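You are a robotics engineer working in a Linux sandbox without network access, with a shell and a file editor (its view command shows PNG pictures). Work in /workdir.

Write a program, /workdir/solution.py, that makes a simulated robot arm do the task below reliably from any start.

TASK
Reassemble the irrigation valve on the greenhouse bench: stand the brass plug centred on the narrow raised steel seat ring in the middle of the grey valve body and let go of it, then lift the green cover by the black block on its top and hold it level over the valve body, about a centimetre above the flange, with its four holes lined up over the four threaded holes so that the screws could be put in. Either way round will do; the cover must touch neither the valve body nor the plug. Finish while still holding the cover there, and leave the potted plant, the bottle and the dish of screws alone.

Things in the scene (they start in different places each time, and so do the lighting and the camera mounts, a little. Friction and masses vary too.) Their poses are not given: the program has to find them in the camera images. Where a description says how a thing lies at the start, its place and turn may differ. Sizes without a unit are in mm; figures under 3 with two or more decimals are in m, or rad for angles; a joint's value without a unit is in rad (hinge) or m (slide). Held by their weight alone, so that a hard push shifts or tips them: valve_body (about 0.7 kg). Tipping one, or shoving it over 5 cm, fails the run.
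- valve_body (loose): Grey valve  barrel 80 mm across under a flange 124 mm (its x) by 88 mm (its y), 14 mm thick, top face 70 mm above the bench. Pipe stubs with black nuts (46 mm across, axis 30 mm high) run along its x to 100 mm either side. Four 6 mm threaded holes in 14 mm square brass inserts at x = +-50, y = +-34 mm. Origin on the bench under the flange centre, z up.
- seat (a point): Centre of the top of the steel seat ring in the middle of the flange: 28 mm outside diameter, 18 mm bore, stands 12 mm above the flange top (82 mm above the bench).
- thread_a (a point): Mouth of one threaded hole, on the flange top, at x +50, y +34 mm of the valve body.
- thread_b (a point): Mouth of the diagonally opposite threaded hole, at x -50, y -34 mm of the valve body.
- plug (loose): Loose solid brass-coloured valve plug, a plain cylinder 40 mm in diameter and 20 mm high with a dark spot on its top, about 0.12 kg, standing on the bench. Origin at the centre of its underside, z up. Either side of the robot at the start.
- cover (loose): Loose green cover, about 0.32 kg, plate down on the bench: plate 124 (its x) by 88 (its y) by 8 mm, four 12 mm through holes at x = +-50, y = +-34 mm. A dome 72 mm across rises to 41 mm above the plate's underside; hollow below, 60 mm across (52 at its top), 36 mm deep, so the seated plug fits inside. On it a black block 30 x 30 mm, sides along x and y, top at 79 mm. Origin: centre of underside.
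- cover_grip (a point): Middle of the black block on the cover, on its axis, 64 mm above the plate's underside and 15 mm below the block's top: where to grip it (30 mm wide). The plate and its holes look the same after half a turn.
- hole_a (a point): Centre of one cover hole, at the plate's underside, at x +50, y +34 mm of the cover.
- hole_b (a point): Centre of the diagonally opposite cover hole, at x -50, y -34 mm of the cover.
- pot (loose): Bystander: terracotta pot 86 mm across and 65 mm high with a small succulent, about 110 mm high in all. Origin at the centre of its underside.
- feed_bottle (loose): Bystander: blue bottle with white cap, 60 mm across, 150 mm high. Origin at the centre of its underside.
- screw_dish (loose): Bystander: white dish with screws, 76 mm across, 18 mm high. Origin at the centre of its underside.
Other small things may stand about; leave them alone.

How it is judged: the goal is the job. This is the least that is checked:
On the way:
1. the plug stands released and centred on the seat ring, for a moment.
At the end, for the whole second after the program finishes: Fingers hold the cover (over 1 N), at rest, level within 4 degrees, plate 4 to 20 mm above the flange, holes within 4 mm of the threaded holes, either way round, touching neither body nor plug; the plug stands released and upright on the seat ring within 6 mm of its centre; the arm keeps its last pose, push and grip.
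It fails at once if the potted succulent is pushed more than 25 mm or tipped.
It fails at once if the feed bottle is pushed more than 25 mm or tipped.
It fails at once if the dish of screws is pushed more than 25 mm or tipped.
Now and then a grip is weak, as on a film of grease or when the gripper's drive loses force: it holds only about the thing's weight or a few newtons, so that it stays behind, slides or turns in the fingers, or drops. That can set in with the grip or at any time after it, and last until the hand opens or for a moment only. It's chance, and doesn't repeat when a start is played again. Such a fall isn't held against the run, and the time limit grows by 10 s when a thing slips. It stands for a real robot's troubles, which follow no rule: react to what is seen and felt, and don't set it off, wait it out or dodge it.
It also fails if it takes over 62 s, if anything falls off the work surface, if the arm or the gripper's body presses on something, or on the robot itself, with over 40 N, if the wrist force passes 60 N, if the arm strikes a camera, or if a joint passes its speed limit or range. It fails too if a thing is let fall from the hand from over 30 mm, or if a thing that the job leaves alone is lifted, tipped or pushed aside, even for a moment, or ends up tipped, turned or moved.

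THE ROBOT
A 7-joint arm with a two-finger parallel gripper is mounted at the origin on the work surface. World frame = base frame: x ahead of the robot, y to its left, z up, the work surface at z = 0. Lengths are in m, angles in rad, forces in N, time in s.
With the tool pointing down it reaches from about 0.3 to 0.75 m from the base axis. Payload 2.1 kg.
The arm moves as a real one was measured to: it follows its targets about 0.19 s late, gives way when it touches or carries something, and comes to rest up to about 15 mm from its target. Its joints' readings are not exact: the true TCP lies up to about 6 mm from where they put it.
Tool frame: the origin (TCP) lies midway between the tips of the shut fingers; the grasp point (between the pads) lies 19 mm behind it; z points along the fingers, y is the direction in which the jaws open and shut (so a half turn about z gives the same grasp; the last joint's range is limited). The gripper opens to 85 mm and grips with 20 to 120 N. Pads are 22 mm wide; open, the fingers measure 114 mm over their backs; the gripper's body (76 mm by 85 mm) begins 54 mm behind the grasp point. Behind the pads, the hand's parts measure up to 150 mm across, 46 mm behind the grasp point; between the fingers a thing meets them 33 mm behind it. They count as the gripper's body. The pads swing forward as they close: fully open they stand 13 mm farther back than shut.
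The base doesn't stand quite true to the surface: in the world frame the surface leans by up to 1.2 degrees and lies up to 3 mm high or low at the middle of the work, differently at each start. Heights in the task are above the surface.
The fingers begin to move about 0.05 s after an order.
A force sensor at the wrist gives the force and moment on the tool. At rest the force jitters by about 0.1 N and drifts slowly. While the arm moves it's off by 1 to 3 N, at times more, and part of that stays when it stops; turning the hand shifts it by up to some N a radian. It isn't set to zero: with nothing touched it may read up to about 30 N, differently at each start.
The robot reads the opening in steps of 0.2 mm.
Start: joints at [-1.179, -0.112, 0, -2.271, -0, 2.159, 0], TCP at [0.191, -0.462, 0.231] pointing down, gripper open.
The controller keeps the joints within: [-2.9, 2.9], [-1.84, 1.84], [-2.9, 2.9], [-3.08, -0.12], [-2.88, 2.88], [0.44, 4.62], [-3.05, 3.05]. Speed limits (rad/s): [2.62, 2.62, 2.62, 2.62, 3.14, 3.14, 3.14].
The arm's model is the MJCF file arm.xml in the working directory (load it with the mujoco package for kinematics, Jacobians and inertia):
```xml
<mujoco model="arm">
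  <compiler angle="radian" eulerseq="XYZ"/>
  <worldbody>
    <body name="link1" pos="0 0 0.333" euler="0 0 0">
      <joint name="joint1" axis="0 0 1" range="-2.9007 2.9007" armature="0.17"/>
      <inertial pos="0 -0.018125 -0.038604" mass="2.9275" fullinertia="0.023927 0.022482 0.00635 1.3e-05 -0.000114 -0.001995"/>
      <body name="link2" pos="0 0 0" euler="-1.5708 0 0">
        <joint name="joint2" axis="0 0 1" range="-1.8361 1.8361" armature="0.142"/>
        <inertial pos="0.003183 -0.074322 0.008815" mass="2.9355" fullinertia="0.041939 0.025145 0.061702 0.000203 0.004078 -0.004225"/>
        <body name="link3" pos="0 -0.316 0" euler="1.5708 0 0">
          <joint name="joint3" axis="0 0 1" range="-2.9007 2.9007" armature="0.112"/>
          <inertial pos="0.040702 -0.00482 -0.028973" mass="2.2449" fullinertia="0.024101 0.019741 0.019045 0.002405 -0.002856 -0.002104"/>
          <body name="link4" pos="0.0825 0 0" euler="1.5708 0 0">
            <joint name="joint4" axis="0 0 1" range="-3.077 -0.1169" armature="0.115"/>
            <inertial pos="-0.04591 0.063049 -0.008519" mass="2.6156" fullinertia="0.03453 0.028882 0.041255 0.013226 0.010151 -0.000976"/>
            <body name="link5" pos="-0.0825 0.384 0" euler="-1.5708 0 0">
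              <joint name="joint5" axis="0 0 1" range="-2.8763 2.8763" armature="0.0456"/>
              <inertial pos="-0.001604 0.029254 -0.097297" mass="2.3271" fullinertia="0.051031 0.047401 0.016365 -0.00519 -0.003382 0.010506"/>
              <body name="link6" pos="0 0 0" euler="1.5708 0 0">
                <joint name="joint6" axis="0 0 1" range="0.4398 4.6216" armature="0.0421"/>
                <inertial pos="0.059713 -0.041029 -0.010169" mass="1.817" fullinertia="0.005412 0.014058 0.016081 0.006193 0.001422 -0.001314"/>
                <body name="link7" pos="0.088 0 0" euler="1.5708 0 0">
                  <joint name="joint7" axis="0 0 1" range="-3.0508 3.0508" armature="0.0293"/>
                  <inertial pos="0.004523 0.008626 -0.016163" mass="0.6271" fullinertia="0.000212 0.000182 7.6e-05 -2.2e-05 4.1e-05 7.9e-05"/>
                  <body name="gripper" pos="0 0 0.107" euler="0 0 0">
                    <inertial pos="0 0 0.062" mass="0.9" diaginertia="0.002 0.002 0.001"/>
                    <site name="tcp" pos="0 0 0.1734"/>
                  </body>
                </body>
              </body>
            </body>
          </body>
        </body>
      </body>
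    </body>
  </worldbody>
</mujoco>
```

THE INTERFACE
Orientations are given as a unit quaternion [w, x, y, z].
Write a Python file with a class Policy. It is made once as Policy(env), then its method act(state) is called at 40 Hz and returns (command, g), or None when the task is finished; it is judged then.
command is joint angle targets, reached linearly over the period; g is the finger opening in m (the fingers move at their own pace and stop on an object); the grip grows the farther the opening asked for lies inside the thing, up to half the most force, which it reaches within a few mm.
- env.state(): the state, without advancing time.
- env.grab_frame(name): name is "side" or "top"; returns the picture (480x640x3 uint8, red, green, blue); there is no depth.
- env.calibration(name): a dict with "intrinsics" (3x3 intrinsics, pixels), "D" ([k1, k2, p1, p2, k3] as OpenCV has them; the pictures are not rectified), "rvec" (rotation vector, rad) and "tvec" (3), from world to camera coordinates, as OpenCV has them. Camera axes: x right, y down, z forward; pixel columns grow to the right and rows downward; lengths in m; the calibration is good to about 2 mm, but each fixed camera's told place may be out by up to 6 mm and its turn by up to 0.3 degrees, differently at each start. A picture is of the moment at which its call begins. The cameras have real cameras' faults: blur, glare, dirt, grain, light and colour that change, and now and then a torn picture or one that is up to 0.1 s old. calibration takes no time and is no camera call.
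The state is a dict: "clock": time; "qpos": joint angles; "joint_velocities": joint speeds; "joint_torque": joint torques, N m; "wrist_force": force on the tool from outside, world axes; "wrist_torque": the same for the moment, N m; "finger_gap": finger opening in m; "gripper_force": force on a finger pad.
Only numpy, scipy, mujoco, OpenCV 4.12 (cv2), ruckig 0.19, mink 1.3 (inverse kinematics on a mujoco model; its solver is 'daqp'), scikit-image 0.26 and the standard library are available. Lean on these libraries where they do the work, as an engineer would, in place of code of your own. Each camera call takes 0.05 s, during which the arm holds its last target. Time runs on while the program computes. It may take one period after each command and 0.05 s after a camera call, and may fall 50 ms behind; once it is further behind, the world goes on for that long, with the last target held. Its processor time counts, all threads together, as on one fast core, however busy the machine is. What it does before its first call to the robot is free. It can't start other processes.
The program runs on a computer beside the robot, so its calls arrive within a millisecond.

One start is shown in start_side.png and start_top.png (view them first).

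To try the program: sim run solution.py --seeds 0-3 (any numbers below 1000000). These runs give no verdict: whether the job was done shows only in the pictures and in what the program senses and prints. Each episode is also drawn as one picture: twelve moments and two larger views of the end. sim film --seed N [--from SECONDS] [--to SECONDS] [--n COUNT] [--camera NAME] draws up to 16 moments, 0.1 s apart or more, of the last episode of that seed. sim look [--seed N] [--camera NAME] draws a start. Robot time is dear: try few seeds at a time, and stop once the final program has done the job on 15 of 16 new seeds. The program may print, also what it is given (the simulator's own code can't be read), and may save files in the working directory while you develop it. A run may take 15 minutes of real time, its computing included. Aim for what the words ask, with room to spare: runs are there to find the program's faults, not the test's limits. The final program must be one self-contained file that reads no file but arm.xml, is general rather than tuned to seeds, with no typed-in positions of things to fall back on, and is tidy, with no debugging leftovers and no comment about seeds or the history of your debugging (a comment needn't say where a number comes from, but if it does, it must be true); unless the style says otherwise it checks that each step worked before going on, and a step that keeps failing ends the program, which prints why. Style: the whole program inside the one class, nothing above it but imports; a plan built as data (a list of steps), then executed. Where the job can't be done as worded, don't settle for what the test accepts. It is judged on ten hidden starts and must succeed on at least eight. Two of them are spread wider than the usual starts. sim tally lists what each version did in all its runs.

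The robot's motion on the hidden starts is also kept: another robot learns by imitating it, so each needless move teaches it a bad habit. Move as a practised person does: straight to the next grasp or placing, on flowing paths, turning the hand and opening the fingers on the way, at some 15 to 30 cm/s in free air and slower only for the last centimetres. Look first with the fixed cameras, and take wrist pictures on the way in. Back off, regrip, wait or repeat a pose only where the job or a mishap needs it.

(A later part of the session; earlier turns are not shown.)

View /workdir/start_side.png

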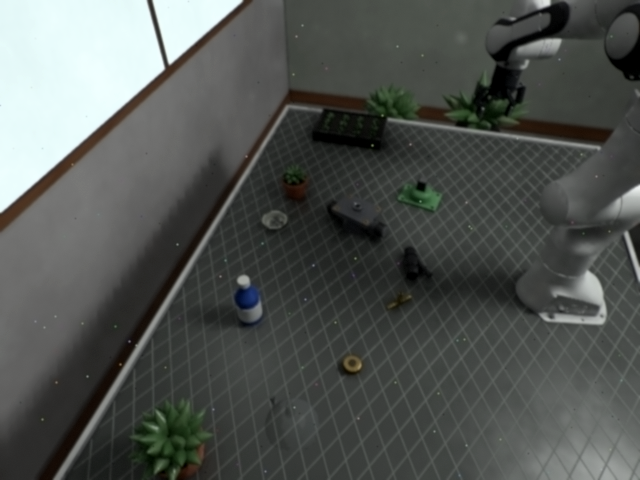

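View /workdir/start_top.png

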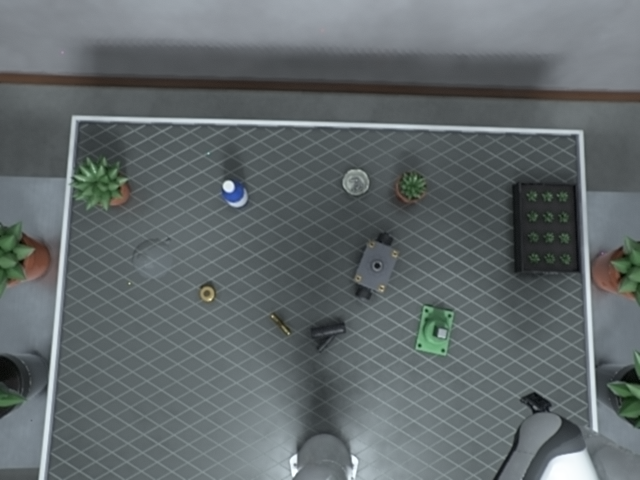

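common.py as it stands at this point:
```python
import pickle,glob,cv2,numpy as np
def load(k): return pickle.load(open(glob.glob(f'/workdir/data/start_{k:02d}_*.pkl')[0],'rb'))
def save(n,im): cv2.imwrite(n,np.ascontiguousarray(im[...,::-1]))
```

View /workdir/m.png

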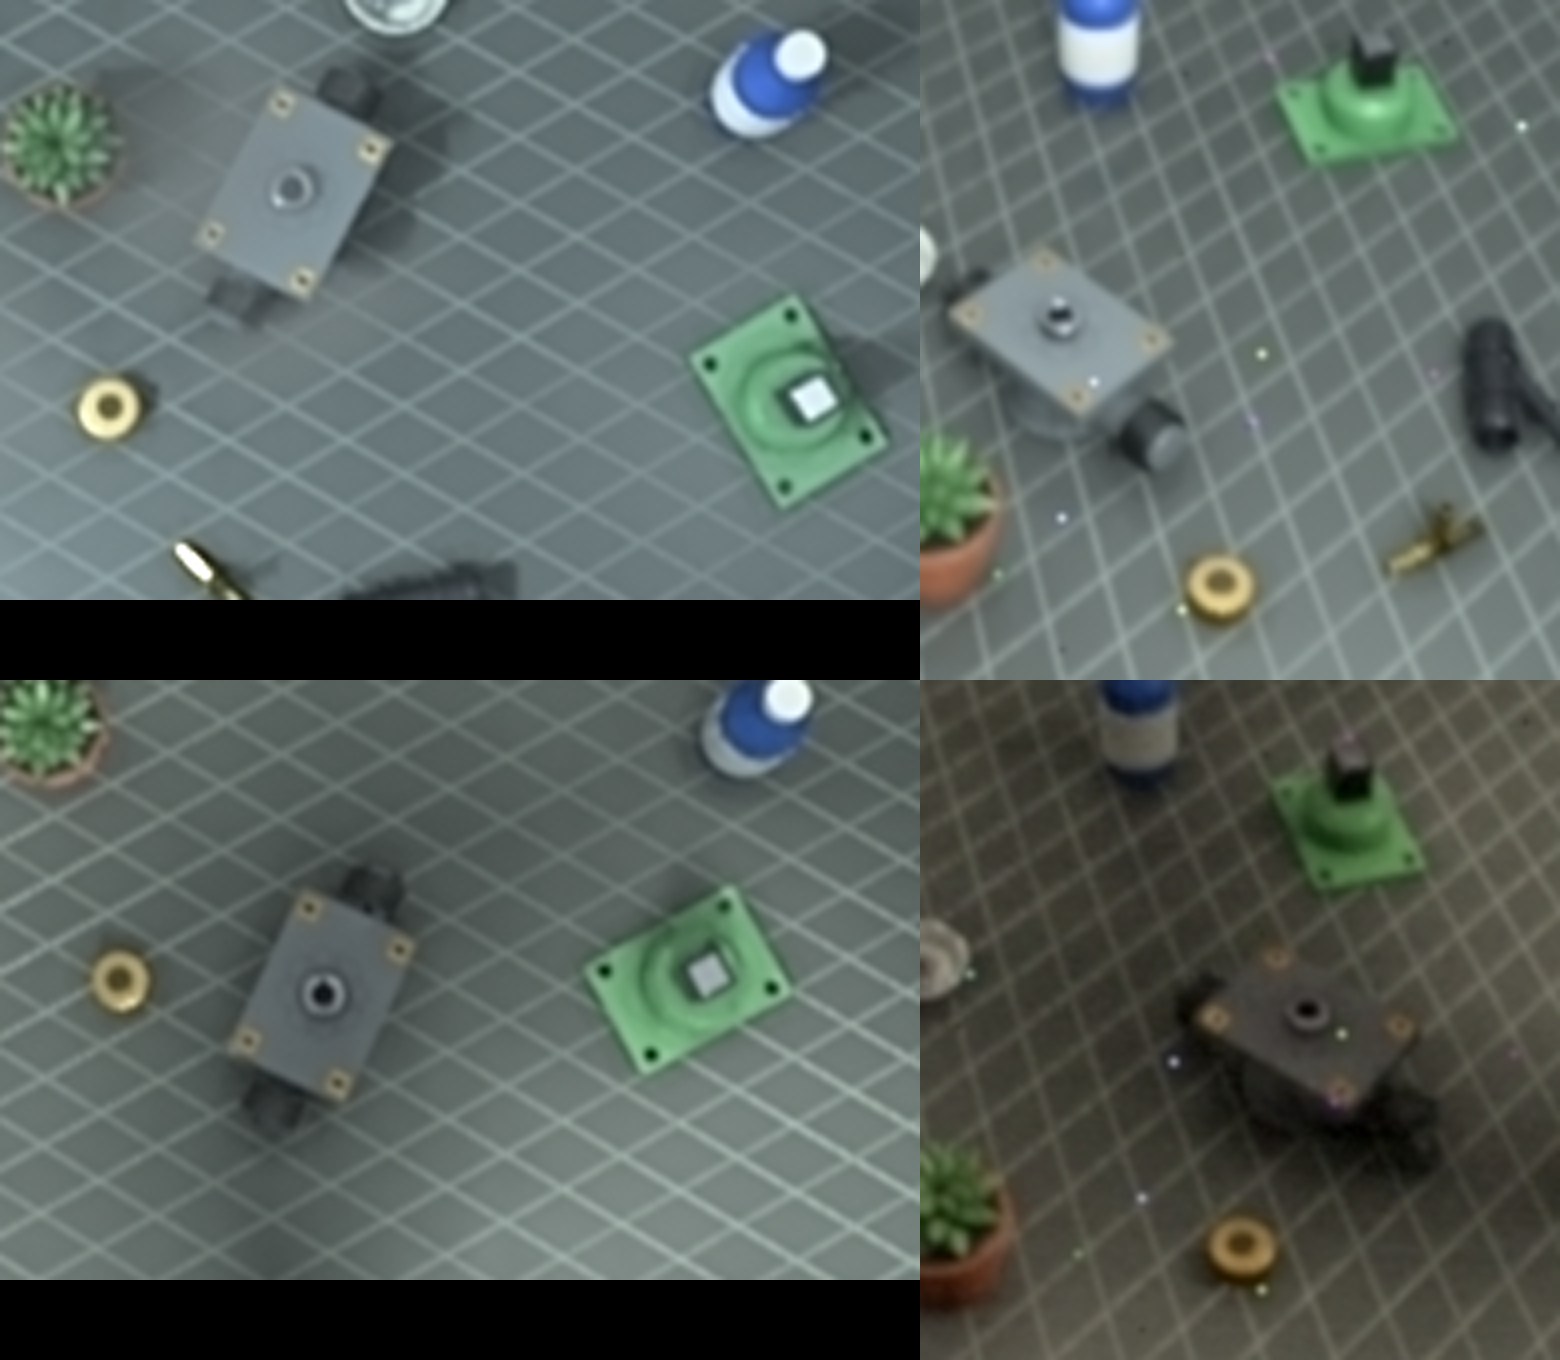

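```bash
cd /workdir; cat > vis.py <<'E'
import cv2, numpy as np
from scipy.linalg import block_diag
class V:
    PRIORS = {
        "side": [0.002] * 3 + [0.003] * 3 + [0.002],
        "top": [0.002] * 3 + [0.003] * 3 + [0.002],
        "bench": [0.002, 0.01, 0.01],
        "joints": [0.003] * 7,
        "valve": [0.0] * 6, "plug": [0.0] * 6, "cover": [0.0] * 6, "grip": [0.0] * 6,
    }
    ON_BENCH = [0.02, 0.02, 1e-4, 1e-3, 1e-3, 0.2]
    CORNERS = np.array([[1, 1], [-1, 1], [-1, -1], [1, -1]])
    CHANNELS = np.array([[0.3, 0.5, 0.2], [0.7, 0.0, -0.7], [-0.62, 1.0, -0.38]], np.float32)
    def __init__(self, cal):
        cv2.setNumThreads(1)
        self.cal = cal
        ends = np.cumsum([len(v) for v in self.PRIORS.values()])
        self.at = {k: np.arange(e - len(v), e) for (k, v), e in zip(self.PRIORS.items(), ends)}
        self.x = np.zeros(ends[-1]); self.P = np.diag(np.concatenate(list(self.PRIORS.values())) ** 2)
        self.shapes = self.build_shapes()
    @staticmethod
    def frame(v):
        T = np.eye(4); c, s = np.cos(v[5]), np.sin(v[5])
        T[:3, :3] = cv2.Rodrigues(np.array([v[3], v[4], 0.0]))[0] @ [[c, -s, 0], [s, c, 0], [0, 0, 1]]
        T[:3, 3] = v[:3]; return T
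    @staticmethod
    def apply(T, p): return p @ T[:3, :3].T + T[:3, 3]
    def bench(self, x):
        h, rx, ry = x[self.at["bench"]]
        return self.frame([0, 0, h + 0.5 * ry, rx, ry, 0])
    def project(self, cam, pts, x):
        c, e = self.cal[cam], x[self.at[cam]]
        R = cv2.Rodrigues(c["rvec"])[0]
        p = (pts @ R.T + c["tvec"] + e[3:6]) @ cv2.Rodrigues(e[:3])[0].T
        n = p[:, :2] / p[:, 2:]; r2 = (n * n).sum(1, keepdims=True)
        K, D = c["intrinsics"], c["D"]
        return n * (1 + r2 * (D[0] + r2 * (D[1] + r2 * D[4]))) * (1 + e[6]) * K.diagonal()[:2] + K[:2, 2]
    def reset(self, name, mean, sigma):
        i = self.at[name]; self.x[i] = mean; self.P[i] = 0; self.P[:, i] = 0; self.P[i, i] = np.square(sigma)
    def update(self, res, sigma, blocks):
        i = np.concatenate([self.at[b] for b in blocks]); x = self.x.copy()
        for _ in range(2):
            r = res(x); H = np.zeros((len(r), len(x)))
            for k in i:
                y = x.copy(); y[k] += 1e-6; H[:, k] = (res(y) - r) / 1e-6
            S = H @ self.P @ H.T + np.diag(np.broadcast_to(np.square(sigma), r.shape))
            K = np.linalg.solve(S, H @ self.P).T
            v = r + H @ (self.x - x)
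            x = self.x - K @ v
        self.x = x; self.P = self.P - K @ S @ K.T
        return v @ np.linalg.solve(S, v)
    @classmethod
    def build_shapes(cls):
        a = np.linspace(0, 2 * np.pi, 24, endpoint=False)
        def disc(r, z, at=(0, 0)): return np.c_[at[0] + r * np.cos(a), at[1] + r * np.sin(a), np.full(a.size, z)]
        def rect(w, d, z, at=(0, 0)): return np.c_[cls.CORNERS * [w / 2, d / 2] + at, np.full(4, z)]
        holes = cls.CORNERS * [0.05, 0.034]
        low, high = rect(0.124, 0.088, 0), rect(0.124, 0.088, 0.008)
        cover = [(2 + k, np.r_[low[[k - 1, k]], high[[k - 1, k]]]) for k in range(4)] + [(6, high)]
        cover += [(7, disc(0.006, 0.008, h)) for h in holes]
        cover += [(1, np.r_[disc(0.037, 0.008), disc(0.034, 0.041)]), (1, np.r_[rect(0.032, 0.032, 0.041), rect(0.032, 0.032, 0.08)])]
        valve = [(2, rect(0.124, 0.088, 0.07))]
        valve += [(3 + k, rect(0.014, 0.014, 0.07, h)) for k, h in enumerate(holes)]
        valve += [(7, disc(0.003, 0.07, h)) for h in holes]
        valve += [(8, np.r_[disc(0.014, 0.07), disc(0.014, 0.082)]), (9, disc(0.014, 0.082)), (10, disc(0.009, 0.082))]
        plug = [(2, np.r_[disc(0.02, 0), disc(0.02, 0.02)]), (3, disc(0.02, 0.02)), (4, disc(0.008, 0.02))]
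        return {"valve": (valve, rect(0.1, 0.068, 0.07)), "cover": (cover, rect(0.1, 0.068, 0.008)), "plug": (plug, rect(0.02, 0.02, 0.02))}
    def channels(self, img, cam):
        img = img.astype(np.float32)
        g = np.mgrid[0.3:0.7:20j, -0.35:0.35:30j, 0:0:1j].reshape(3, -1).T
        u = np.clip(self.project(cam, g, self.x).round().astype(int), 0, [639, 479])
        s = img[u[:, 1], u[:, 0]] + 1
        tint = np.median(s / s.mean(1, keepdims=True), 0)
        return cv2.transform(img, self.CHANNELS / (tint * np.median(s)).astype(np.float32))
    def plan_view(self, ch, cam, z, step):
        xs, ys = np.arange(0.15, 0.85, step), np.arange(-0.55, 0.55, step)
        g = np.stack(np.meshgrid(xs, ys, [z], indexing="ij"), -1).reshape(-1, 3)
        u = self.project(cam, self.apply(self.bench(self.x), g), self.x).reshape(len(xs), len(ys), 2).astype(np.float32)
        return cv2.remap(ch, u, None, cv2.INTER_LINEAR, borderMode=cv2.BORDER_REPLICATE), g.reshape(len(xs), len(ys), 3)
    def find_valve(self, ch):
        step = 0.003
        v, g = self.plan_view(ch, "top", 0.07, step)
        y = v[..., 1] / (cv2.blur(v[..., 0], (9, 9)) + 0.3)
        spot = cv2.GaussianBlur(y, (0, 0), 1.5) - cv2.GaussianBlur(y, (0, 0), 4)
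        pad = np.pad(spot, 25); h, w = spot.shape; best = (-1,)
        for yaw in np.radians(np.arange(-90, 90, 3)):
            d = np.round(self.apply(self.frame([0, 0, 0, 0, 0, yaw]), self.shapes["valve"][1]) / step).astype(int) + 25
            s = np.minimum.reduce([pad[i:i + h, j:j + w] for i, j, _ in d])
            k = np.unravel_index(s.argmax(), s.shape)
            best = max(best, (s[k], *g[k][:2], yaw))
        return best
    def find_cover(self, ch):
        step = 0.005
        v, g = self.plan_view(ch, "top", 0.008, step)
        green = np.clip(v[..., 2] / (v[..., 0] + 0.2), 0, 0.2)
        a, b = np.mgrid[-18:19, -18:19] * step; best = (-1,)
        for yaw in np.radians(np.arange(-90, 90, 7.5)):
            c, s = np.cos(yaw), np.sin(yaw)
            out = np.maximum(abs(c * a + s * b) - 0.062, abs(c * b - s * a) - 0.044)
            inner, outer = (out < 0) & (out > -0.015), (out > 0) & (out < 0.015)
            sc = cv2.filter2D(green, -1, (inner / inner.sum() - outer / outer.sum()).astype(np.float32))
            k = np.unravel_index(sc.argmax(), sc.shape)
            best = max(best, (sc[k], *g[k][:2], yaw))
        return best
    def find_plug(self, ch):
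        step = 0.003
        v, g = self.plan_view(ch, "top", 0.02, step)
        y = np.clip(v[..., 1] / (v[..., 0] + 0.2), 0, 0.3)
        r = np.hypot(*np.mgrid[-11:12, -11:12]) * step
        t = np.clip((0.02 - r) / step + 0.5, 0, 1).astype(np.float32)
        sc = cv2.matchTemplate(np.pad(y, 11), t, cv2.TM_CCOEFF_NORMED) * np.minimum(cv2.filter2D(y, -1, t / t.sum()) / 0.08, 1)
        k = np.unravel_index(sc.argmax(), sc.shape)
        return (sc[k], *g[k][:2], 0.0)
    def fit(self, name, ch, cam, T, sigma, hidden=(), iters=8, dbg=None):
        faces, marks = self.shapes[name]
        pts = np.concatenate([p for _, p in faces]); cuts = np.cumsum([len(p) for _, p in faces])[:-1]
        n = max(k for k, _ in faces) + 1; SS = 4
        u = self.project(cam, self.apply(T, pts), self.x)
        lo = np.maximum(u.min(0).astype(int) - 8, 0); hi = np.minimum(u.max(0).astype(int) + 9, [640, 480]); w, h = hi - lo
        patch = ch[lo[1]:hi[1], lo[0]:hi[0]].reshape(-1, 3)
        pix = np.mgrid[0:h, 0:w][::-1].reshape(2, -1).T + lo
        hidden = [self.project(cam, p, self.x) for p in hidden]
        def posed(v): return T @ self.frame(v)
        v = np.zeros(6); blur = 1.3; trust = np.ones((w * h, 3))
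        for it in range(iters):
            label = np.zeros((h * SS, w * SS), np.uint8)
            polys = np.split(self.project(cam, self.apply(posed(v), pts), self.x), cuts)
            order = list(zip([k for k, _ in faces], polys))
            if name == "cover": order[:4] = sorted(order[:4], key=lambda f: f[1][:, 1].mean())
            for k, p in order + [(1, p) for p in hidden]:
                cv2.fillConvexPoly(label, cv2.convexHull(np.round(((p - lo + 0.5) * SS - 0.5) * 16).astype(np.int32)), k, shift=4)
            cell = (np.arange(h * SS)[:, None] // SS * w + np.arange(w * SS) // SS) * n
            cov = (np.bincount((cell + label).ravel(), minlength=w * h * n) / SS ** 2).astype(np.float32).reshape(h, w, n)
            cov = cv2.GaussianBlur(cov, (0, 0), blur).reshape(-1, n)
            use = (cov[:, 2:].sum(1) > 0.01) & (cov[:, 1] < 0.3)
            A = cov[use].astype(float)
            wt = trust[use] / np.sqrt(np.square([0.05, 0.025, 0.02]) + np.square(A[:, :1] * [0.3, 0.015, 0.01]) + np.square(A[:, 1:2] * [2, 0.5, 0.5]))
            grams = [np.linalg.inv((A * wt[:, [c]] ** 2).T @ A + 1e-2 * np.eye(n)) @ (A * wt[:, [c]] ** 2).T for c in range(3)]
            col = np.stack([grams[c] @ patch[use, c] for c in range(3)], 1)
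            syn = (cov @ col).reshape(h, w, 3)
            gy, gx = (g.reshape(-1, 3)[use] for g in np.gradient(syn, axis=(0, 1)))
            lap = cv2.Laplacian(syn, -1).reshape(-1, 3)[use] * blur
            m = self.project(cam, self.apply(posed(v), marks), self.x)
            dm = np.stack([(self.project(cam, self.apply(posed(v + e), marks), self.x) - m) / 1e-5 for e in np.eye(6) * 1e-5], -1)
            flow = (np.c_[pix[use], np.ones(use.sum())] @ np.linalg.lstsq(np.c_[m, np.ones(4)], dm.reshape(4, 12), rcond=None)[0]).reshape(-1, 2, 6)
            err = patch[use] - syn.reshape(-1, 3)[use]
            info = np.diag(1 / np.square([*sigma, 0.3])); grad = -info @ np.r_[v, blur - 1.3]
            for c in range(3):
                J = np.c_[-gx[:, [c]] * flow[:, 0] - gy[:, [c]] * flow[:, 1], lap[:, c]]
                J = (J - A @ (grams[c] @ J)) * wt[:, [c]] / 3
                info += J.T @ J; grad += J.T @ (err[:, c] * wt[:, c] / 3)
            d = np.linalg.solve(info, grad); v += d[:6]; blur = float(np.clip(blur + d[6], 0.7, 2.2))
            if it >= 2: trust[use] = 1 / np.sqrt(1 + np.square(err * wt / trust[use] / 2.5))
            if it >= 3 and abs(dm @ d[:6]).max() < 0.04: break
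        ck = 2 if name == "cover" else 1
        q = np.corrcoef(syn.reshape(-1, 3)[use, ck], patch[use, ck])[0, 1]
        if dbg is not None: dbg.append((patch.reshape(h, w, 3), syn, use.reshape(h, w), blur, it, col))
        return posed(v), q
    def observe(self, name, cam, Tfit, pose_of, blocks):
        marks = self.shapes[name][1]
        if name == "plug": marks = marks.mean(0, keepdims=True)
        u = self.project(cam, self.apply(Tfit, marks), self.x)
        res = lambda x: (self.project(cam, self.apply(pose_of(x), marks), x) - u).ravel()
        return self.update(res, 0.15 if name == "plug" else 0.3, [cam] + blocks), res
E
cat > t1.py <<'E'
from common import *; from vis import V; import time,sys
np.set_printoptions(precision=2,suppress=True,linewidth=200)
rows=[]
inv=np.linalg.inv(V.CHANNELS)
def show(d):
    f=lambda a: cv2.resize(np.clip(a.astype('f4')@inv.T*100,0,255).astype('u1'),(130,130),interpolation=cv2.INTER_CUBIC)
    return np.hstack([f(d[0]),f(d[1]*d[2][...,None])])
for k in range(32):
    d=load(k); v=V(d['cal']); t=time.process_time()
    ch={c:v.channels(np.median(d['fr'][c][:3],0),c) for c in('top','side')}
    found={n:getattr(v,'find_'+n)(ch['top']) for n in('valve','cover','plug')}
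    t1=time.process_time(); dbg=[]; out=[];R=[]
    for n,f in found.items():
        v.reset(n,[f[1],f[2],0,0,0,f[3]],v.ON_BENCH)
        po=lambda x,n=n: v.bench(x)@v.frame(x[v.at[n]])
        for c in('top','side'):
            sg=[.01,.01,.003,.01,.01,.1] if n!='plug' else [.01,.01,1e-4,1e-3,1e-3,1e-3]
            T,q=v.fit(n,ch[c],c,po(v.x),sg,dbg=dbg,iters=12)
            chi,res=v.observe(n,c,T,po,['bench',n]); out+=[q,chi];R.append(res)
    print(k,np.array([f[0] for f in found.values()]),'q',np.array(out[::2]),'chi',np.array(out[1::2]),'blur',np.array([x[3] for x in dbg]),[x[4] for x in dbg],'%.2f %.2f'%(t1-t,time.process_time()-t1))
    print('    ',[v.x[v.at[n]][[0,1,5]] for n in found], v.x[v.at['bench']]*[1e3,57,57], np.array([r(v.x).reshape(-1,2).mean(0) for r in R]).ravel())
    rows.append(np.hstack([show(x) for x in dbg]))
save('m.png',np.vstack(rows[:12]))
E
OMP_NUM_THREADS=1 python t1.py
```

View /workdir/m.png

```text
0 [0.04 0.11 0.83] q [0.94 0.97 0.99 0.99 0.99 0.98] chi [0.27 3.36 0.52 9.8  0.04 2.98] blur [1.39 1.82 2.2  2.2  1.38 1.63] [4, 8, 9, 3, 3, 3] 0.09 0.07
     [array([ 0.64,  0.08, -0.48]), array([ 0.5 , -0.27,  0.53]), array([0.49, 0.21, 0.  ])] [0.72 0.67 0.14] [-0.02  0.    0.   -0.01 -0.06 -0.03  0.06 -0.06  0.07  0.05 -0.06  0.06]
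1 [0.06 0.1  0.83] q [0.93 0.95 0.98 0.99 0.98 0.97] chi [0.16 2.03 0.11 0.72 0.02 6.83] blur [1.4  1.95 2.2  2.2  0.91 1.46] [4, 5, 4, 5, 3, 4] 0.09 0.06
     [array([0.56, 0.16, 0.45]), array([ 0.49, -0.3 ,  0.12]), array([0.37, 0.29, 0.  ])] [ 0.87 -0.03  0.76] [-0.1   0.02  0.05 -0.11  0.03  0.07 -0.05  0.03  0.1  -0.05  0.03  0.1 ]
2 [0.08 0.11 0.76] q [0.96 0.97 0.99 1.   0.99 0.99] chi [0.22 3.4  0.41 7.77 0.36 5.92] blur [1.43 1.82 2.2  2.2  1.93 2.11] [4, 11, 11, 5, 10, 3] 0.09 0.09
     [array([ 0.6 , -0.04, -0.41]), array([ 0.45, -0.24, -0.76]), array([0.55, 0.36, 0.  ])] [ 0.1   0.65 -0.34] [-0.04 -0.03  0.05 -0.05 -0.03  0.    0.   -0.02  0.08  0.03 -0.04  0.05]
3 [0.07 0.12 0.81] q [0.96 0.89 0.98 0.98 0.98 0.97] chi [0.04 1.84 0.09 8.52 0.06 3.85] blur [1.4  2.06 2.2  2.2  1.54 1.85] [4, 11, 11, 4, 3, 4] 0.08 0.09
     [array([ 0.5 ,  0.05, -0.42]), array([ 0.52, -0.21, -1.07]), array([0.51, 0.19, 0.  ])] [ 0.4   0.09 -0.09] [-0.   -0.03  0.03  0.01 -0.04 -0.11  0.12 -0.03  0.04  0.13 -0.12  0.02]
4 [0.06 0.11 0.83] q [0.93 0.9  0.98 0.99 0.99 0.98] chi [0.14 2.31 0.22 1.24 0.04 1.32] blur [1.32 1.54 2.2  2.2  1.48 1.76] [4, 4, 4, 4, 3, 4] 0.09 0.06
     [array([0.53, 0.04, 0.08]), array([ 0.57, -0.2 , -0.21]), array([0.54, 0.18, 0.  ])] [-0.07 -0.17 -0.44] [-0.06  0.09 -0.06 -0.09  0.   -0.04  0.05  0.02  0.05 -0.04  0.03  0.06]
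5 [0.06 0.1  0.85] q [0.93 0.96 0.98 0.99 0.99 0.97] chi [0.31 0.71 0.25 3.89 0.01 3.63] blur [1.36 1.87 2.2  2.2  0.94 1.53] [3, 5, 8, 11, 3, 5] 0.08 0.08
     [array([ 0.52,  0.11, -0.22]), array([0.42, 0.32, 0.24]), array([ 0.36, -0.26,  0.  ])] [ 0.72  0.7  -0.11] [ 0.04 -0.04  0.03  0.05  0.01  0.08 -0.05 -0.01 -0.04 -0.03  0.05 -0.06]
6 [0.07 0.12 0.78] q [0.96 0.96 0.97 0.98 0.99 0.99] chi [ 0.13  1.8   0.08 19.83  0.19  6.38] blur [1.33 1.77 2.2  2.2  1.71 1.67] [4, 10, 7, 11, 3, 3] 0.08 0.09
     [array([ 0.59, -0.02, -0.27]), array([ 0.46, -0.17,  1.18]), array([0.4 , 0.17, 0.  ])] [ 0.66  0.61 -0.6 ] [ 0.12 -0.03  0.02  0.16 -0.15 -0.11  0.16 -0.19  0.03  0.15 -0.13  0.01]
7 [0.05 0.09 0.78] q [0.91 0.67 0.98 1.   0.99 0.91] chi [ 0.21  5.93  0.39 13.09  0.09 14.24] blur [1.23 1.93 2.2  2.2  1.38 1.61] [4, 8, 8, 11, 3, 3] 0.09 0.09
     [array([ 0.48, -0.08,  0.27]), array([0.41, 0.21, 0.96]), array([ 0.43, -0.19,  0.  ])] [-0.96 -0.31  1.05] [-0.2  -0.02  0.15 -0.28  0.06 -0.09  0.08  0.08  0.15  0.16 -0.23  0.18]
8 [0.07 0.11 0.79] q [0.95 0.94 0.98 0.98 0.97 0.96] chi [0.19 1.05 0.15 5.73 0.   1.41] blur [1.53 1.7  2.1  2.2  1.1  1.41] [3, 5, 5, 7, 4, 3] 0.08 0.07
     [array([ 0.52, -0.01, -0.12]), array([ 0.48,  0.37, -1.2 ]), array([ 0.46, -0.31,  0.  ])] [0.76 0.24 0.01] [-0.02 -0.03  0.03 -0.02  0.01 -0.05  0.03  0.04  0.    0.06 -0.07 -0.01]
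9 [0.06 0.11 0.81] q [0.95 0.96 0.99 0.99 0.99 0.98] chi [0.07 2.35 0.24 5.69 0.14 1.07] blur [1.44 1.69 2.2  2.2  1.54 1.7 ] [4, 11, 4, 9, 5, 4] 0.09 0.09
     [array([0.5 , 0.11, 0.29]), array([0.42, 0.36, 1.26]), array([ 0.4 , -0.36,  0.  ])] [ 1.11 -0.06  0.53] [-0.02  0.13 -0.11 -0.05  0.02 -0.08  0.05  0.05  0.   -0.04  0.05  0.01]
10 [0.08 0.12 0.81] q [0.98 0.96 0.97 0.99 0.98 0.98] chi [ 0.19  3.94  0.15  1.89  0.24 12.82] blur [1.55 1.84 2.13 2.2  1.82 1.71] [4, 11, 4, 6, 8, 5] 0.09 0.08
     [array([ 0.66,  0.04, -0.35]), array([ 0.41, -0.25, -1.31]), array([0.43, 0.15, 0.  ])] [0.37 0.83 0.64] [-0.12 -0.09  0.13 -0.07 -0.07  0.03 -0.   -0.06  0.13  0.1  -0.11  0.13]
11 [0.04 0.09 0.85] q [0.95 0.96 0.98 0.99 0.99 0.98] chi [0.01 4.8  0.15 2.83 0.03 0.19] blur [1.24 2.2  2.18 2.2  1.43 1.56] [4, 9, 11, 5, 3, 3] 0.08 0.09
     [array([ 0.48,  0.1 , -0.47]), array([0.37, 0.39, 0.47]), array([ 0.48, -0.35,  0.  ])] [ 0.21 -0.26  0.1 ] [ 0.02  0.07 -0.07  0.01 -0.02 -0.08  0.07 -0.01 -0.   -0.02  0.02  0.  ]
12 [0.08 0.11 0.77] q [0.95 0.95 0.98 0.96 0.99 0.99] chi [0.17 1.23 0.11 5.75 0.02 6.03] blur [1.29 1.69 2.17 2.14 1.39 1.9 ] [4, 11, 7, 11, 3, 3] 0.08 0.08
     [array([ 0.61, -0.03, -0.32]), array([ 0.51, -0.27, -0.14]), array([0.51, 0.31, 0.  ])] [ 0.41 -0.51 -0.05] [-0.01 -0.11  0.11  0.02  0.   -0.01  0.02  0.01  0.01  0.13 -0.1  -0.02]
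13 [0.06 0.11 0.78] q [0.91 0.93 0.99 0.99 0.99 0.98] chi [0.08 3.26 0.14 2.27 0.11 3.69] blur [1.28 1.6  2.19 2.2  1.57 1.67] [3, 4, 5, 3, 6, 3] 0.09 0.06
     [array([ 0.52, -0.06, -0.23]), array([ 0.54, -0.33, -0.13]), array([0.45, 0.35, 0.  ])] [0.7  0.25 0.35] [-0.06 -0.06  0.09 -0.05  0.01  0.04 -0.05  0.01  0.06  0.05 -0.05  0.04]
14 [0.07 0.11 0.82] q [0.95 0.88 0.97 0.97 0.98 0.98] chi [0.34 2.6  0.3  6.99 0.02 4.49] blur [1.36 1.78 2.2  2.2  1.11 1.73] [4, 6, 11, 11, 4, 4] 0.08 0.09
     [array([ 0.66, -0.05,  0.37]), array([ 0.42,  0.34, -0.83]), array([ 0.54, -0.13,  0.  ])] [ 1.36  0.1  -0.51] [ 0.07  0.08 -0.08  0.07  0.02  0.02 -0.    0.03 -0.08 -0.09  0.12 -0.09]
15 [0.08 0.11 0.8 ] q [0.96 0.96 0.98 0.98 0.99 0.98] chi [ 0.07  1.3   0.18 13.08  0.03  1.23] blur [1.34 1.64 2.2  2.2  1.14 1.64] [11, 8, 7, 9, 4, 4] 0.09 0.10
     [array([ 0.49, -0.03, -0.46]), array([ 0.45,  0.23, -0.97]), array([ 0.42, -0.25,  0.  ])] [ 0.21  0.86 -0.43] [-0.03 -0.11  0.12 -0.02  0.09  0.13 -0.11  0.06 -0.04  0.01  0.   -0.07]
16 [0.07 0.1  0.77] q [0.93 0.98 0.96 0.99 0.99 0.96] chi [ 0.18  3.54  0.2  10.09  0.11  0.16] blur [1.32 1.75 2.2  1.96 1.75 1.89] [3, 6, 11, 4, 3, 3] 0.08 0.07
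     [array([ 0.63,  0.1 , -0.15]), array([ 0.4 , -0.34, -1.02]), array([0.55, 0.26, 0.  ])] [ 0.41 -0.85  0.17] [-0.02  0.05 -0.03 -0.06  0.03 -0.09  0.09  0.07  0.01  0.03 -0.02 -0.  ]
17 [0.08 0.12 0.83] q [0.97 0.94 0.98 0.99 0.99 0.98] chi [0.18 4.33 0.28 5.03 0.2  0.25] blur [1.58 1.94 2.2  2.2  1.57 1.66] [4, 5, 9, 7, 3, 5] 0.08 0.08
     [array([ 0.51, -0.01, -0.14]), array([0.49, 0.29, 0.45]), array([ 0.62, -0.28,  0.  ])] [ 1.19  0.55 -0.21] [ 0.01 -0.08  0.07  0.02  0.04  0.09 -0.07  0.02 -0.02 -0.01  0.02 -0.02]
18 [0.04 0.1  0.83] q [0.91 0.97 0.98 0.98 0.99 0.98] chi [ 0.26  4.07  0.6  24.74  0.02  1.89] blur [1.16 1.95 2.2  2.2  1.52 1.58] [4, 11, 11, 11, 3, 3] 0.08 0.10
     [array([ 0.49,  0.08, -0.41]), array([ 0.5 ,  0.3 , -0.66]), array([ 0.57, -0.31,  0.  ])] [-0.28  0.22 -0.98] [-0.19 -0.08  0.17 -0.2   0.2   0.18 -0.16  0.13  0.03 -0.03  0.03  0.06]
19 [0.07 0.11 0.78] q [0.96 0.95 0.99 0.98 0.96 0.98] chi [0.06 1.06 0.46 4.52 0.16 0.73] blur [1.37 1.47 2.18 2.01 0.89 1.71] [4, 4, 5, 7, 10, 4] 0.08 0.08
     [array([ 0.53,  0.1 , -0.44]), array([ 0.55,  0.37, -0.27]), array([ 0.38, -0.3 ,  0.  ])] [ 0.38  0.51 -0.18] [ 0.05  0.12 -0.12  0.02 -0.02 -0.12  0.1   0.01 -0.02 -0.02  0.03 -0.03]
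20 [0.08 0.11 0.82] q [0.93 0.97 0.99 0.98 0.98 0.99] chi [0.24 3.   0.21 3.88 0.05 2.65] blur [1.21 1.82 2.2  2.2  1.25 1.85] [4, 6, 6, 8, 3, 3] 0.08 0.07
     [array([ 0.52, -0.07,  0.02]), array([0.52, 0.27, 0.07]), array([ 0.48, -0.32,  0.  ])] [ 1.03 -0.39 -0.33] [ 0.08  0.09 -0.11  0.1  -0.06 -0.03  0.04 -0.04 -0.05 -0.07  0.09 -0.06]
21 [0.07 0.12 0.75] q [0.96 0.95 0.99 0.98 0.98 0.97] chi [0.16 3.78 0.12 5.48 0.02 3.3 ] blur [1.31 1.85 2.2  2.2  1.89 1.48] [4, 3, 11, 9, 3, 3] 0.09 0.08
     [array([ 0.53, -0.05, -0.41]), array([ 0.53,  0.25, -1.18]), array([ 0.59, -0.24,  0.  ])] [ 0.88  0.16 -0.02] [ 0.01 -0.14  0.14  0.07  0.03  0.07 -0.07  0.02 -0.03  0.1  -0.1  -0.09]
22 [0.08 0.12 0.79] q [0.95 0.96 0.93 0.98 0.99 0.98] chi [0.03 1.86 0.03 4.6  0.06 1.04] blur [1.31 1.85 1.95 2.2  1.55 1.5 ] [4, 4, 11, 11, 3, 3] 0.08 0.08
     [array([0.6 , 0.02, 0.15]), array([0.38, 0.22, 1.32]), array([ 0.41, -0.35,  0.  ])] [0.15 0.06 0.38] [-0.04 -0.01  0.02 -0.04  0.04  0.06 -0.06  0.03 -0.   -0.04  0.05  0.01]
23 [0.07 0.12 0.78] q [0.92 0.94 0.98 0.96 0.98 0.95] chi [ 0.25  3.24  0.18 37.33  0.07  3.58] blur [1.16 1.56 2.2  2.2  1.32 1.7 ] [3, 6, 11, 7, 4, 3] 0.08 0.07
     [array([ 0.55, -0.05, -0.39]), array([ 0.51, -0.21, -1.06]), array([0.61, 0.32, 0.  ])] [ 0.06 -0.82  0.06] [-0.04  0.11 -0.09 -0.09  0.04 -0.19  0.2   0.11  0.    0.09 -0.08 -0.02]
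24 [0.06 0.11 0.75] q [0.93 0.96 0.97 0.99 0.98 0.97] chi [ 0.04  5.29  0.4   8.13  0.08 10.82] blur [1.13 1.98 2.2  2.2  2.02 1.52] [4, 5, 11, 11, 4, 3] 0.08 0.08
     [array([0.47, 0.05, 0.01]), array([ 0.44, -0.31,  0.58]), array([0.51, 0.22, 0.  ])] [ 0.89  0.44 -0.36] [-0.14  0.16 -0.12 -0.21  0.02 -0.08  0.09  0.06  0.16 -0.09  0.05  0.18]
25 [0.07 0.11 0.8 ] q [0.96 0.97 0.99 0.98 0.99 0.99] chi [0.08 1.97 0.04 4.75 0.18 2.91] blur [1.37 1.71 2.2  2.2  1.49 2.09] [4, 7, 11, 11, 9, 4] 0.08 0.09
     [array([ 0.53,  0.  , -0.13]), array([ 0.34, -0.34,  0.92]), array([0.47, 0.3 , 0.  ])] [-0.08 -0.46  0.36] [-0.06  0.02  0.01 -0.08  0.04  0.07 -0.09  0.05  0.02 -0.09  0.07  0.04]
26 [0.07 0.12 0.86] q [0.94 0.97 0.97 0.97 0.98 0.97] chi [0.02 4.43 0.22 0.76 0.09 2.64] blur [1.4  2.2  2.2  1.86 1.06 1.46] [4, 6, 11, 7, 3, 3] 0.08 0.07
     [array([ 0.47, -0.12,  0.21]), array([0.56, 0.36, 0.44]), array([ 0.46, -0.38,  0.  ])] [ 0.16 -0.18  0.04] [ 0.02  0.08 -0.09  0.   -0.01 -0.01  0.01 -0.   -0.01 -0.09  0.11  0.01]
27 [0.07 0.11 0.77] q [0.96 0.94 0.96 0.98 0.98 0.99] chi [ 0.33  5.6   0.13 40.52  0.01  3.46] blur [1.36 1.59 2.2  2.2  1.19 2.16] [6, 7, 11, 8, 3, 4] 0.08 0.08
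     [array([ 0.63, -0.09, -0.17]), array([ 0.46, -0.27, -0.63]), array([0.5 , 0.38, 0.  ])] [ 0.26  0.1  -1.57] [ 0.22  0.29 -0.22  0.24 -0.17 -0.18  0.29 -0.22 -0.04  0.02 -0.01 -0.04]
28 [0.06 0.11 0.81] q [0.94 0.95 0.95 0.98 0.99 0.98] chi [ 0.05  0.62  0.33 23.17  0.1   3.94] blur [1.16 1.52 1.95 2.2  1.63 2.2 ] [4, 4, 7, 11, 3, 3] 0.08 0.07
     [array([ 0.49,  0.14, -0.47]), array([ 0.6 , -0.19, -0.83]), array([0.43, 0.35, 0.  ])] [ 0.35 -0.17 -0.02] [-0.14 -0.15  0.17 -0.11  0.07  0.22 -0.24  0.03  0.08 -0.07  0.04  0.08]
29 [0.07 0.11 0.76] q [0.93 0.98 0.97 0.99 0.98 0.99] chi [0.04 2.61 0.49 5.42 0.29 0.11] blur [1.05 1.99 2.2  2.15 2.07 2.  ] [4, 4, 4, 4, 9, 4] 0.08 0.06
     [array([ 0.5 ,  0.12, -0.23]), array([ 0.41, -0.39,  1.32]), array([0.46, 0.28, 0.  ])] [-0.43 -0.36 -0.1 ] [-0.   -0.03  0.02  0.01  0.    0.02 -0.02  0.   -0.01  0.01 -0.01 -0.02]
30 [0.07 0.11 0.83] q [0.93 0.95 0.97 0.98 0.99 0.98] chi [ 0.13  8.32  0.24 28.11  0.06  3.99] blur [1.24 1.41 2.2  2.2  1.2  1.62] [6, 4, 7, 7, 4, 5] 0.08 0.07
     [array([0.53, 0.04, 0.1 ]), array([ 0.42,  0.21, -1.33]), array([ 0.43, -0.29,  0.  ])] [ 0.96 -0.81 -1.38] [ 0.11 -0.16  0.2   0.28 -0.12  0.27 -0.18 -0.17 -0.04 -0.04  0.07 -0.07]
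31 [0.07 0.12 0.83] q [0.96 0.97 0.98 0.99 0.98 0.99] chi [0.13 4.78 0.17 5.8  0.09 3.63] blur [1.46 1.81 2.2  2.03 1.67 1.95] [4, 4, 5, 4, 3, 3] 0.08 0.05
     [array([ 0.63, -0.01, -0.03]), array([ 0.56, -0.34,  1.44]), array([0.39, 0.21, 0.  ])] [ 0.53  0.27 -0.61] [ 0.07  0.04 -0.04  0.07 -0.05 -0.09  0.12 -0.05 -0.01  0.09 -0.08 -0.02]
```

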